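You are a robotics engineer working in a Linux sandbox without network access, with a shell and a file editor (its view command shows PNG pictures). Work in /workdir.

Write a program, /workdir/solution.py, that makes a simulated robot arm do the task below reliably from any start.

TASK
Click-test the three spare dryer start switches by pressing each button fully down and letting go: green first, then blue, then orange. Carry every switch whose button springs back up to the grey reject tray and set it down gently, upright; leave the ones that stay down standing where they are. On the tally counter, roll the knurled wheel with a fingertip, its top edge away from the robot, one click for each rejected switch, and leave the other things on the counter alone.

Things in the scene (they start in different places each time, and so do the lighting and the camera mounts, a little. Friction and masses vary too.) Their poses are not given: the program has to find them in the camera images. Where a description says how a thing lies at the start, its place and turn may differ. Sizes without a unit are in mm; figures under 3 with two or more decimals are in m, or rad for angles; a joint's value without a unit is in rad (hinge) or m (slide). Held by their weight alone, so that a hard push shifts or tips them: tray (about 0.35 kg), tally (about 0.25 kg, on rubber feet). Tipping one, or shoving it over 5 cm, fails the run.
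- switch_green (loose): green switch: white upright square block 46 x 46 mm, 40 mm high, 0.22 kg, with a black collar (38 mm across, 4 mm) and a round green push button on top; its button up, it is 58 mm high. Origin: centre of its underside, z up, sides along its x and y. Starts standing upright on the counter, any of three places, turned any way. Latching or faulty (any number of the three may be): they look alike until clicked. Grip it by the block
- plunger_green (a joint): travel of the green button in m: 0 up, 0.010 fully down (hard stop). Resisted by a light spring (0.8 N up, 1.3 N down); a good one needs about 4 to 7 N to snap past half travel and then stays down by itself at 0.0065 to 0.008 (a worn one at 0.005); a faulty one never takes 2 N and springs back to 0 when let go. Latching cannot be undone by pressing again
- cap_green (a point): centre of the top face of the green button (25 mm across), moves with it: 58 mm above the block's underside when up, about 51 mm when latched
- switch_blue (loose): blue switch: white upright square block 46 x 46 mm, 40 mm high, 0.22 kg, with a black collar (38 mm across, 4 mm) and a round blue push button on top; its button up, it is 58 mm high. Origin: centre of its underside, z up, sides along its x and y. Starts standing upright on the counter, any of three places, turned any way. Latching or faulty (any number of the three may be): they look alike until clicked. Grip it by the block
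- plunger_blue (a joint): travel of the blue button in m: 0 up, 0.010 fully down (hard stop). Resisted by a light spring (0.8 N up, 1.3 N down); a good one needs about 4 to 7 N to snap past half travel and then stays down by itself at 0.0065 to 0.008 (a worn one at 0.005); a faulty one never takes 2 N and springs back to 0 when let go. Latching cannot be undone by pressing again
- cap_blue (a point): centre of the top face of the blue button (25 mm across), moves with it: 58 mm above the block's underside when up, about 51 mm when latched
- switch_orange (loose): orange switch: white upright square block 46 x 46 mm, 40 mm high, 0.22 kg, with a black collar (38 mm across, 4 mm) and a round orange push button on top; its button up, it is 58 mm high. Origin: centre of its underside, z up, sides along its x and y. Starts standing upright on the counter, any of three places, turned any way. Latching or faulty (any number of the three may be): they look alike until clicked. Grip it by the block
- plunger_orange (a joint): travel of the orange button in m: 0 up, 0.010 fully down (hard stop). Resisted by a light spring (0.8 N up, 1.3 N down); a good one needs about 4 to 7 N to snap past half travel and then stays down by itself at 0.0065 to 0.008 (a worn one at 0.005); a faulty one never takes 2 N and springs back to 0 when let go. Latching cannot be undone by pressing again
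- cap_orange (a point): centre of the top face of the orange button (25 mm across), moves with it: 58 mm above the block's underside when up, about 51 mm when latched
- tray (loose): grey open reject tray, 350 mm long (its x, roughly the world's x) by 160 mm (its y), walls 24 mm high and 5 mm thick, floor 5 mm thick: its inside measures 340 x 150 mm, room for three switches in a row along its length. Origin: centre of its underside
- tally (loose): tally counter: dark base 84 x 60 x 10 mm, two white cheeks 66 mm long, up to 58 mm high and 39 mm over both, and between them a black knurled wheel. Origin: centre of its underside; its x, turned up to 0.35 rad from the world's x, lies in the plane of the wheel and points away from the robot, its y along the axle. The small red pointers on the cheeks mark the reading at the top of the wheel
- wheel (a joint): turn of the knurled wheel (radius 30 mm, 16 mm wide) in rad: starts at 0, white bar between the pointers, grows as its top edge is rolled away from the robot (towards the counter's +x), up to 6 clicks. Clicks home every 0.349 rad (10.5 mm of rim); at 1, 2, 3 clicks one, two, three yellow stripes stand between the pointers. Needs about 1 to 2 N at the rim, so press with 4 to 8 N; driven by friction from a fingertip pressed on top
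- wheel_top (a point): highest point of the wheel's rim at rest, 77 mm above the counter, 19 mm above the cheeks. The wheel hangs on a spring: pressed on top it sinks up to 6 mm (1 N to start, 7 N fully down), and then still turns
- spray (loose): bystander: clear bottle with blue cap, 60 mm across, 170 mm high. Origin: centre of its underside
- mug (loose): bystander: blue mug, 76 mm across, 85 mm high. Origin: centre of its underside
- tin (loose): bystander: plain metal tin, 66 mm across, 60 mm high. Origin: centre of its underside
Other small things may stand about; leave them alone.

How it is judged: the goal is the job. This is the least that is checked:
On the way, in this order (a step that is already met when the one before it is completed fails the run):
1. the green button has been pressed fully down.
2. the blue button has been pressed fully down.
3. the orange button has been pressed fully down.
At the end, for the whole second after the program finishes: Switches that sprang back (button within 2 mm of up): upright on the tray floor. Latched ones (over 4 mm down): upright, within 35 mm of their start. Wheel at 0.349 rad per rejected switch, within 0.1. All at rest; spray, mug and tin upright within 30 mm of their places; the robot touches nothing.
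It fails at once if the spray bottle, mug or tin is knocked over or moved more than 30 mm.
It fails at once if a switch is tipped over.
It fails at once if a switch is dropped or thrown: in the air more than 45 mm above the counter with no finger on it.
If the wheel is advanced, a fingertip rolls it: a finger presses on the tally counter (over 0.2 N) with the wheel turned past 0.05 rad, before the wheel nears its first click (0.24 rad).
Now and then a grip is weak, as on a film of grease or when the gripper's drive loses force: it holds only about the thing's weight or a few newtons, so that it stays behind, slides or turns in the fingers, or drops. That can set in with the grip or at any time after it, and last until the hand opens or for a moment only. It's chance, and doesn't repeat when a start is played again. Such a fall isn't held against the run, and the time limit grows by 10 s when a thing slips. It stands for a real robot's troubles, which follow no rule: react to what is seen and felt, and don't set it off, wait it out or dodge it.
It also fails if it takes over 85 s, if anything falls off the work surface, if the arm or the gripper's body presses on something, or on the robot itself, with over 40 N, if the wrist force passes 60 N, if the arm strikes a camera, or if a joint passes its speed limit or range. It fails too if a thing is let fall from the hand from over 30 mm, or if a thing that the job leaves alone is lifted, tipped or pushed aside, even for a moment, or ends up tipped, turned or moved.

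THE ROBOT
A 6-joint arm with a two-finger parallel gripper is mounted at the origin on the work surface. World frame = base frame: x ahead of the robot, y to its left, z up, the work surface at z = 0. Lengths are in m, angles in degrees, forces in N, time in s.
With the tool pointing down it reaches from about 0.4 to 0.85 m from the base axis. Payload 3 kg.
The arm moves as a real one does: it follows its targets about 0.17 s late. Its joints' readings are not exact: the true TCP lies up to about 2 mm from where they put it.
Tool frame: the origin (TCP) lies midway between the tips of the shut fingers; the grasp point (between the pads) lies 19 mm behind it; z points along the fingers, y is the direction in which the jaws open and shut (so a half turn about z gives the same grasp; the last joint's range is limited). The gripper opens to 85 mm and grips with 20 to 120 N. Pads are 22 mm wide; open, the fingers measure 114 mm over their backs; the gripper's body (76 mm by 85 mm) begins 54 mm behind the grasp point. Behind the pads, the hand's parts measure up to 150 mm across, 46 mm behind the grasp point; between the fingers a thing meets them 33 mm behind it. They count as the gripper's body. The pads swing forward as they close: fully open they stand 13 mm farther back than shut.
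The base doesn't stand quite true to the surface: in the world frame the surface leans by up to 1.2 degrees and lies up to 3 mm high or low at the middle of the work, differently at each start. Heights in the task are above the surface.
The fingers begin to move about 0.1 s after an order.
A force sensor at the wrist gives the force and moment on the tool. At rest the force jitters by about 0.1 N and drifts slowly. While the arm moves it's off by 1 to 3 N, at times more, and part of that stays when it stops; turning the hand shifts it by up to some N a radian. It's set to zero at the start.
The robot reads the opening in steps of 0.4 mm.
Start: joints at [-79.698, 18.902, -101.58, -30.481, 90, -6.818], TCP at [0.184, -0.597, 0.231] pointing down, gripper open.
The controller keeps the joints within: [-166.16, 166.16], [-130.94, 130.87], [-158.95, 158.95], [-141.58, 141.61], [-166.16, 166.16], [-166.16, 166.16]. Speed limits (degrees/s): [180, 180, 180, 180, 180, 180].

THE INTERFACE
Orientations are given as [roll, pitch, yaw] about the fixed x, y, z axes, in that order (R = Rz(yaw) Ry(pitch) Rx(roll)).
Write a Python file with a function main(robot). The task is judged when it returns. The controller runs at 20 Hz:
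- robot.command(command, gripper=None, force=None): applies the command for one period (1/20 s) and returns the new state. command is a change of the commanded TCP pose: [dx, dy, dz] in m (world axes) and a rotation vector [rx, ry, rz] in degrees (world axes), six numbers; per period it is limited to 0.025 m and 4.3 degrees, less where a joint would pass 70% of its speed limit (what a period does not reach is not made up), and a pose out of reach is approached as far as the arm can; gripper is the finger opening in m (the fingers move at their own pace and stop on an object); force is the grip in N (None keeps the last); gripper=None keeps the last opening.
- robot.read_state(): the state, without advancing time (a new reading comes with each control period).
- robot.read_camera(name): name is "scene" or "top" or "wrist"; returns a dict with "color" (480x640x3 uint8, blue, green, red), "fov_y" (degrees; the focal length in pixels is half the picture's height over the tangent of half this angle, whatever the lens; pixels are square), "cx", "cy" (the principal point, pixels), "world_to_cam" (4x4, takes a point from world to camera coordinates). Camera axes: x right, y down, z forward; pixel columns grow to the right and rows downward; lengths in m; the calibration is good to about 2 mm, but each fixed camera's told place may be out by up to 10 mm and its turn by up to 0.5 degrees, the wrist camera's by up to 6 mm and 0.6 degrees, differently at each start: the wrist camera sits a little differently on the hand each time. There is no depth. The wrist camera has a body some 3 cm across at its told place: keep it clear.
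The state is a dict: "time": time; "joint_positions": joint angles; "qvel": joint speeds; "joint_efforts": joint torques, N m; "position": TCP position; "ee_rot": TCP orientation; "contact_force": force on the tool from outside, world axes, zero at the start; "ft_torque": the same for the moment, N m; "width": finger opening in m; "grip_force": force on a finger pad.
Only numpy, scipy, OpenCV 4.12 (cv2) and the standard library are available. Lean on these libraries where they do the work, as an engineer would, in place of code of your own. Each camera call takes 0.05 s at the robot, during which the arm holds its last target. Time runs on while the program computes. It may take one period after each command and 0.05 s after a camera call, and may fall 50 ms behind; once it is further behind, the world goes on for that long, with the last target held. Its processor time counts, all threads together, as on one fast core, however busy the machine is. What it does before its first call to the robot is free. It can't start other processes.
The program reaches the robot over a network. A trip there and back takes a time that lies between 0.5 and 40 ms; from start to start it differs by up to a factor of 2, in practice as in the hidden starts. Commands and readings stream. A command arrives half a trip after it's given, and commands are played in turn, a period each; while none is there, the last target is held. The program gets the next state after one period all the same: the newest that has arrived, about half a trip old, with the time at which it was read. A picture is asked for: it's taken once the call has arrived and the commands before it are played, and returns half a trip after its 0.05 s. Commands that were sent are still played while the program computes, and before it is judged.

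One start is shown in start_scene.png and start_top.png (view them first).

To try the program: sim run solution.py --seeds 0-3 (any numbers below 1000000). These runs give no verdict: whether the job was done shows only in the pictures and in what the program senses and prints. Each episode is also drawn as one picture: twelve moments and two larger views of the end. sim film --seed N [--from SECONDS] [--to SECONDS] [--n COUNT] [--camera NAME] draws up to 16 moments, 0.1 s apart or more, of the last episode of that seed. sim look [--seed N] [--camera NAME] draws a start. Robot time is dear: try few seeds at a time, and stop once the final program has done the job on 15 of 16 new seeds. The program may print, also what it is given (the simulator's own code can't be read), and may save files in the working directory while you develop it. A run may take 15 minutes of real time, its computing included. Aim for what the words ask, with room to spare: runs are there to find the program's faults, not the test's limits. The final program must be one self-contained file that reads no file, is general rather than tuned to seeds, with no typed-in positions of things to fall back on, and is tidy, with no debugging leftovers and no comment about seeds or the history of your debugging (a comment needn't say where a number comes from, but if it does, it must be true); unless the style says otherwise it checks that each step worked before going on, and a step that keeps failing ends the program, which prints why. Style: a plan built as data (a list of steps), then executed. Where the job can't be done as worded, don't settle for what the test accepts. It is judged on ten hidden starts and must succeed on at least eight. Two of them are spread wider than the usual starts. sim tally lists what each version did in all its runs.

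View /workdir/start_scene.png

View /workdir/start_top.png

```bash
cd /workdir; ls -la; sim --help; nproc; python3 -V
```

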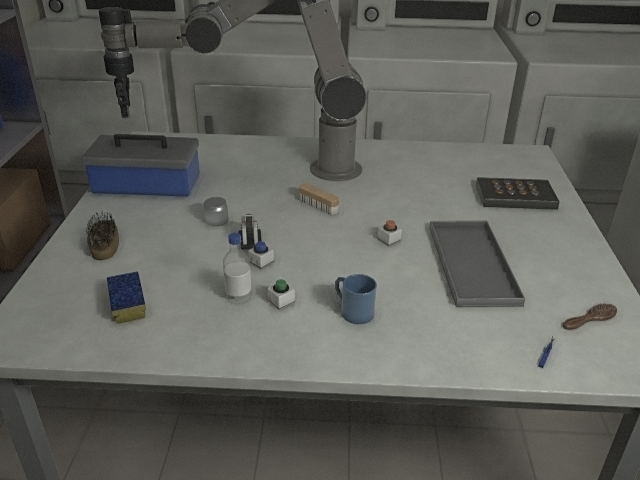

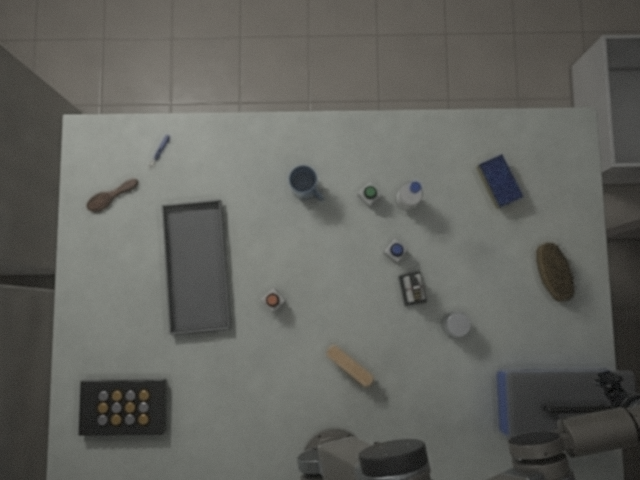

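```text
total 720
drwxr-xr-x  3 agent agent   4096 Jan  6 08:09 .
drwxr-xr-x 23 root  root    4096 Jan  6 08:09 ..
drwxr-xr-x  2 agent agent   4096 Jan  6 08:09 pics
-rw-r--r--  1 agent agent 370841 Jan  1  1970 start_scene.png
-rw-r--r--  1 agent agent 349361 Jan  1  1970 start_top.png
usage: sim [-h] {run,look,film,tally} ...

positional arguments:
  {run,look,film,tally}

options:
  -h, --help            show this help message and exit
4
Python 3.13.15
```

```bash
cd /workdir; sim run --help; sim look --help; sim film --help; sim tally; for s in 1 2 3 4 5 6; do sim look --seed $s --camera top; done; sim look --seed 1 --camera wrist; ls pics; python3 -c "import cv2,scipy,numpy;print(cv2.__version__,scipy.__version__,numpy.__version__)"
```

```text
usage: sim run [-h] [--seeds SEEDS] [--film] program

positional arguments:
  program

options:
  -h, --help     show this help message and exit
  --seeds SEEDS
  --film
usage: sim look [-h] [--seed SEED] [--camera CAMERA]

options:
  -h, --help       show this help message and exit
  --seed SEED
  --camera CAMERA
usage: sim film [-h] [--seed SEED] [--from START] [--to STOP] [--n N]
                [--camera CAMERA]

options:
  -h, --help       show this help message and exit
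  --seed SEED
  --from START
  --to STOP
  --n N
  --camera CAMERA
no runs yet
picture: /workdir/pics/look_1.png
picture: /workdir/pics/look_2.png
picture: /workdir/pics/look_3.png
picture: /workdir/pics/look_4.png
picture: /workdir/pics/look_5.png
picture: /workdir/pics/look_6.png
picture: /workdir/pics/look_7.png
look_1.png
look_2.png
look_3.png
look_4.png
look_5.png
look_6.png
look_7.png
4.12.0 1.16.1 2.3.5
```

```bash
cd /workdir; python3 -c "
import cv2,numpy as np
I=[cv2.imread(f'pics/look_{i}.png') for i in range(1,8)]
print([i.shape for i in I])
cv2.imwrite('m.png',np.vstack([np.hstack(I[0:3]),np.hstack(I[3:6])]))"
```

View /workdir/m.png

View /workdir/pics/look_7.png

```text
[(480, 640, 3), (480, 640, 3), (480, 640, 3), (480, 640, 3), (480, 640, 3), (480, 640, 3), (480, 640, 3)]
```

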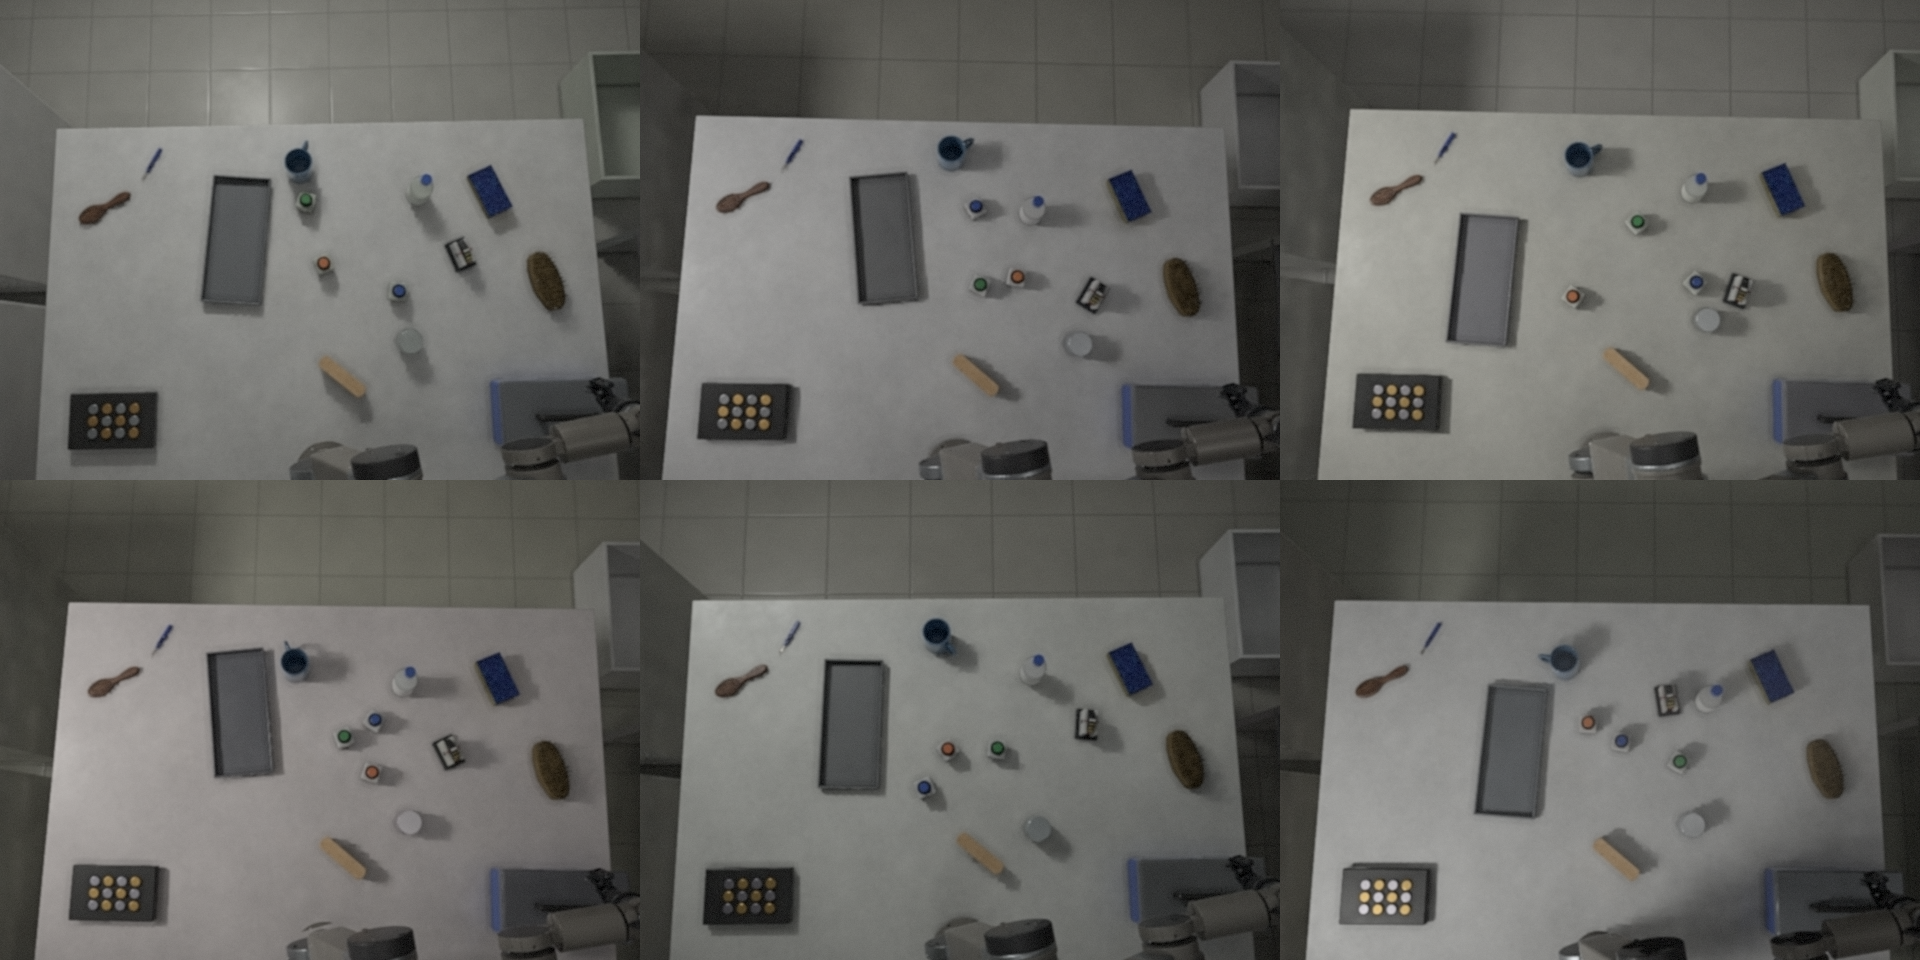

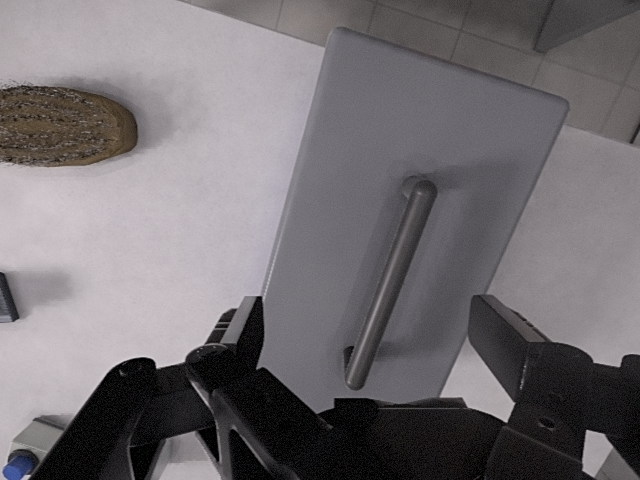

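```bash
cd /workdir; mkdir -p data; cat > explore.py <<'E'
import numpy as np, pickle, cv2, os
from scipy.spatial.transform import Rotation as Ro
np.set_printoptions(precision=4,suppress=True,linewidth=160)
def main(robot):
    s=robot.read_state(); print(s)
    shots=[];log=[]
    def snap(n):
        c=robot.read_camera(n); c['state']=robot.read_state(); c['name']=n; shots.append(c); return c
    for n in ('top','scene','wrist'):
        c=snap(n); print(n,{k:v for k,v in c.items() if k not in('color','state')}); print(np.linalg.inv(c['world_to_cam']))
    p=np.array(s['position']); R=Ro.from_euler('xyz',s['ee_rot'],degrees=True)
    T=np.eye(4);T[:3,:3]=R.as_matrix();T[:3,3]=p
    print('cam in tool',np.linalg.inv(T)@np.linalg.inv(c['world_to_cam']))
    def go(q,yaw,t,g=None):
        nonlocal p,R
        R1=Ro.from_euler('xyz',[180,0,yaw],degrees=True)
        d=np.array(q)-p; r=(R1*R.inv()).as_rotvec(degrees=True); n=int(t*20)
        u=np.linspace(0,1,n+1); u=u*u*(3-2*u)
        for k in np.diff(u):
            st=robot.command(list(d*k)+list(r*k),g); p=p+d*k; log.append((p.copy(),st))
        R=R1
        for i in range(10): st=robot.command([0]*6); log.append((p.copy(),st))
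        print(q,yaw,np.array(st['position']),np.array(st['ee_rot']),np.array(st['joint_positions']),np.array(st['contact_force']),st['width'])
    y0=s['ee_rot'][2]
    go([.45,-.35,.28],y0+40,1.5,0.0); snap('wrist')
    for q,y in [([.55,-.15,.28],y0+73),([.55,.1,.28],y0+73),([.55,.3,.28],y0+73),([.55,0,.22],y0+160),([.6,-.1,.22],y0+73),([.6,-.1,.22],y0-17)]:
        go(q,y,1.8); snap('wrist')
    snap('scene');snap('top')
    pickle.dump((shots,log),open('data/explore.pkl','wb'))
E
sim run explore.py --seeds 0; ls data pics
```

```text
seed 0: ran (17.83 s)
  peaks (forces smoothed over 0.04 s; joint_speed as a share of its limit): {'wrist_N': 1.11, 'joint_speed': 0.53}
  printed:
    {'time': 0.0, 'joint_positions': array([ -79.6952,   18.9293, -101.6006,  -30.4623,   90.0001,   -6.8197]), 'qvel': array([ 0.01  , -0.0144, -0.0373,  0.0199, -0.0155, -0.0025]), 'joint_efforts': array([ -0.1154, -48.9924,  23.1296,  -5.6837,  -0.0008,   0.0136]), 'position': array([ 0.184 , -0.5971,  0.2307]), 'ee_rot': array([-179.9918,    0.0671,  -72.8755]), 'contact_force': array([0., 0., 0.]), 'ft_torque': array([-0.0001, -0.0009,  0.0006]), 'grip_force': 0.0, 'width': 0.085426}
    top {'fov_y': 45.291638690938996, 'cx': 325.0463332873877, 'cy': 245.25514992013177, 'world_to_cam': array([[-0.0102, -0.9999, -0.0104, -0.0069],
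           [-0.9878,  0.0117, -0.1551,  0.5914],
           [ 0.1552,  0.0087, -0.9878,  1.4618],
           [ 0.    ,  0.    ,  0.    ,  1.    ]]), 'name': 'top'}
    [[-0.0102 -0.9878  0.1552  0.3573]
     [-0.9999  0.0117  0.0087 -0.0266]
     [-0.0104 -0.1551 -0.9878  1.5357]
     [ 0.      0.      0.      1.    ]]
    scene {'fov_y': 41.84163591879252, 'cx': 323.5278253074408, 'cy': 241.71283262053984, 'world_to_cam': array([[-0.0249,  0.9995,  0.0202,  0.0071],
           [ 0.5694,  0.0308, -0.8215, -0.2604],
           [-0.8217, -0.009 , -0.5699,  2.0416],
           [ 0.    ,  0.    ,  0.    ,  1.    ]]), 'name': 'scene'}
    [[-0.0249  0.5694 -0.8217  1.826 ]
     [ 0.9995  0.0308 -0.009   0.0192]
     [ 0.0202 -0.8215 -0.5699  0.9493]
     [ 0.      0.      0.      1.    ]]
    wrist {'fov_y': 70.29136420191881, 'cx': 323.0347043206857, 'cy': 236.5267062518681, 'world_to_cam': array([[-0.9554, -0.2952, -0.001 ,  0.0218],
           [-0.2849,  0.9212,  0.2648,  0.5687],
           [-0.0772,  0.2533, -0.9643,  0.5435],
           [ 0.    ,  0.    ,  0.    ,  1.    ]]), 'name': 'wrist'}
    [[-0.9554 -0.2849 -0.0772  0.2248]
     [-0.2952  0.9212  0.2533 -0.6551]
     [-0.001   0.2648 -0.9643  0.3735]
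     [ 0.      0.      0.      1.    ]]
    cam in tool [[ 0.0008 -0.9646 -0.2637  0.0674]
     [ 1.      0.001  -0.0007 -0.022 ]
     [ 0.0009 -0.2637  0.9646 -0.1428]
     [ 0.      0.      0.      1.    ]]
    [0.45, -0.35, 0.28] -32.87548642755313 [ 0.4498 -0.3502  0.2811] [179.9699  -0.134  -32.9009] [ -45.3872    7.0827 -106.7452  -23.9651   89.9996  -12.4863] [-0.6818  0.0754 -0.2478] 0.0
    [0.55, -0.15, 0.28] 0.12451357244687244 [ 0.55   -0.1504  0.2806] [179.9696  -0.071    0.1143] [ -22.7685    7.1576 -106.714   -23.9489   89.9996  -22.8827] [-0.7327 -0.288  -0.1728] 0.0
    [0.55, 0.1, 0.28] 0.12451357244687244 [0.5503 0.0998 0.2809] [-179.9933   -0.1633    0.1147] [   2.6515    5.4444 -108.6668  -24.2746   89.9994    2.5368] [-0.8734 -0.1132 -0.0612] 0.0
    [0.55, 0.3, 0.28] 0.12451357244687244 [0.55   0.2998 0.2806] [-179.9765   -0.0565    0.1139] [ 21.7945  15.6094 -96.1756 -21.8462  90.0009  21.6806] [-0.7954 -0.3543  0.1187] 0.0
    [0.55, 0, 0.22] 87.12451357244687 [0.5502 0.0002 0.2209] [-179.9997   -0.0007   87.1423] [  -7.7252    9.268  -116.6849  -35.9525   90.0007  -94.8676] [-0.5391 -1.1207  0.3596] 0.0
    [0.6, -0.1, 0.22] 0.12451357244687244 [ 0.5998 -0.1002  0.2203] [179.9776  -0.073    0.1618] [ -16.4913   17.4881 -106.016   -33.5805   89.9994  -16.6531] [-0.8867 -0.146   0.2631] 0.0
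    [0.6, -0.1, 0.22] -89.87548642755313 [ 0.6    -0.1003  0.2206] [179.9991   0.0009 -89.8977] [ -16.4934   17.5028 -105.855   -33.3567   90.0006   73.4043] [0.0648 0.0143 0.09  ] 0.0
seed 0 drawn, picture: /workdir/pics/film_1_0.png
1 run
data:
explore.pkl

pics:
film_1_0.png
look_1.png
look_2.png
look_3.png
look_4.png
look_5.png
look_6.png
look_7.png
```

```bash
cd /workdir; python3 -c "
import cv2,numpy as np,pickle
S,L=pickle.load(open('data/explore.pkl','rb'))
I=[s['color'] for s in S[3:]]
cv2.imwrite('m.png',np.vstack([np.hstack(I[0:3]),np.hstack(I[3:6]),np.hstack(I[6:9])]))
for p,s in L[30:90]: print(round(s['time'],3),np.round((s['position']-p)*1000,1),np.round(s['contact_force'],2),s['width'])
"
```

View /workdir/m.png

View /workdir/pics/film_1_0.png

```text
1.725 [-8.5 -6.1 -1.5] [ 0.55  1.19 -0.27] 0.0
1.775 [-5.3 -3.5  0.1] [-0.29  1.17 -0.26] 0.0
1.825 [-3.3 -1.9  1.2] [-0.1   0.34  0.19] 0.0
1.875 [-2.  -1.1  2. ] [-0.2   0.13  0.04] 0.0
1.925 [-1.3 -0.6  2.5] [-0.03  0.32 -0.03] 0.0
1.975 [-0.8 -0.4  2.4] [-0.35 -0.17 -0.04] 0.0
2.025 [-0.6 -0.3  1.9] [-0.31  0.2  -0.32] 0.0
2.075 [-0.4 -0.2  1.6] [-0.42  0.04 -0.32] 0.0
2.125 [-0.3 -0.2  1.3] [-0.69  0.08 -0.21] 0.0
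2.175 [-0.2 -0.2  1.1] [-0.68  0.08 -0.25] 0.0
2.292 [-0.4 -0.7  0.8] [-0.58  0.22 -0.19] 0.0
2.342 [-1.  -2.   0.8] [-0.49  0.1  -0.18] 0.0
2.392 [-1.9 -3.9  0.7] [-0.77 -0.27 -0.38] 0.0
2.442 [-2.8 -6.2  0.7] [-0.75  0.19 -0.45] 0.0
2.492 [-3.8 -8.7  0.7] [-1.17 -0.3  -0.42] 0.0
2.542 [ -4.6 -11.3   0.7] [-1.65 -0.46  0.11] 0.0
2.592 [ -5.3 -13.9   0.7] [-1.22 -0.48  0.06] 0.0
2.642 [ -5.9 -16.5   0.7] [-0.64 -0.42 -0.25] 0.0
2.692 [ -6.7 -18.5   0.3] [-0.95 -0.44 -0.3 ] 0.0
2.742 [ -7.9 -20.   -0.1] [-0.15  0.69 -1.43] 0.0
2.792 [ -9.1 -21.3  -0.3] [-0.18 -0.04 -1.02] 0.0
2.842 [-10.1 -22.5  -0.3] [-0.76 -0.5   0.16] 0.0
2.892 [-11.  -23.6  -0.2] [-0.63 -1.43  0.6 ] 0.0
2.942 [-11.7 -24.5  -0.2] [ 0.24  0.48 -0.29] 0.0
2.992 [-12.4 -25.4  -0.2] [-0.79 -1.78  0.27] 0.0
3.042 [-12.9 -26.   -0.2] [-0.84 -0.4   1.13] 0.0
3.092 [-13.3 -26.6  -0.2] [-0.35  1.54  0.46] 0.0
3.142 [-13.6 -27.   -0.2] [-0.62 -0.09  0.16] 0.0
3.192 [-13.8 -27.3  -0.2] [-0.84 -1.02  0.56] 0.0
3.242 [-13.9 -27.5  -0.2] [ 0.02 -0.81  0.39] 0.0
3.292 [-13.9 -27.4  -0.2] [-0.18 -0.47 -0.35] 0.0
3.342 [-13.8 -27.2  -0.2] [-0.27 -1.36 -0.66] 0.0
3.392 [-13.8 -26.7  -0.2] [-1.38 -0.71  0.42] 0.0
3.442 [-13.8 -26.   -0.2] [-0.77 -0.3   0.95] 0.0
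3.492 [-13.8 -25.1  -0.2] [-0.2   0.65 -0.8 ] 0.0
3.542 [-13.9 -23.9  -0.2] [ 0.14 -0.54 -1.78] 0.0
3.592 [-14.  -22.5  -0.2] [-0.99  0.26 -0.  ] 0.0
3.642 [-13.9 -21.   -0.2] [-1.77 -0.08 -1.74] 0.0
3.692 [-13.  -19.7   0.1] [-0.82 -0.85  0.32] 0.0
3.742 [-11.7 -18.4   0.4] [-0.74 -0.68 -0.19] 0.0
3.792 [-10.4 -16.9   0.5] [-0.53 -0.82  0.31] 0.0
3.842 [ -9.1 -15.2   0.5] [0.18 0.22 0.41] 0.0
3.892 [ -7.8 -13.2   0.5] [-0.16 -0.05 -0.8 ] 0.0
3.942 [ -6.4 -11.1   0.5] [-0.96  0.53 -0.96] 0.0
3.992 [-5.  -8.7  0.5] [-0.71  0.73  0.43] 0.0
4.042 [-3.5 -6.2  0.5] [-0.6  -0.04  0.51] 0.0
4.092 [-2.2 -3.9  0.5] [-0.41 -0.31  0.11] 0.0
4.142 [-1.4 -2.4  0.5] [-0.52 -0.86 -0.33] 0.0
4.192 [-0.8 -1.5  0.5] [-0.38 -0.5   0.  ] 0.0
4.242 [-0.5 -0.9  0.5] [-0.54 -0.35  0.19] 0.0
4.292 [-0.3 -0.7  0.5] [-0.71 -0.2  -0.1 ] 0.0
4.342 [-0.2 -0.5  0.6] [-0.7  -0.35 -0.25] 0.0
4.392 [-0.1 -0.4  0.6] [-0.76 -0.26 -0.19] 0.0
4.442 [-0.1 -0.4  0.6] [-0.64 -0.33 -0.18] 0.0
4.492 [-0.  -0.4  0.6] [-0.73 -0.24 -0.29] 0.0
4.542 [-0.  -0.4  0.6] [-0.73 -0.29 -0.17] 0.0
4.658 [ 0.  -0.9  0.6] [-0.71 -0.38 -0.1 ] 0.0
4.708 [ 0.  -2.5  0.6] [-0.79 -0.56 -0.06] 0.0
4.758 [ 0.1 -4.9  0.6] [-0.87 -0.75 -0.09] 0.0
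4.808 [ 0.3 -7.7  0.6] [-0.94 -1.   -0.24] 0.0
```

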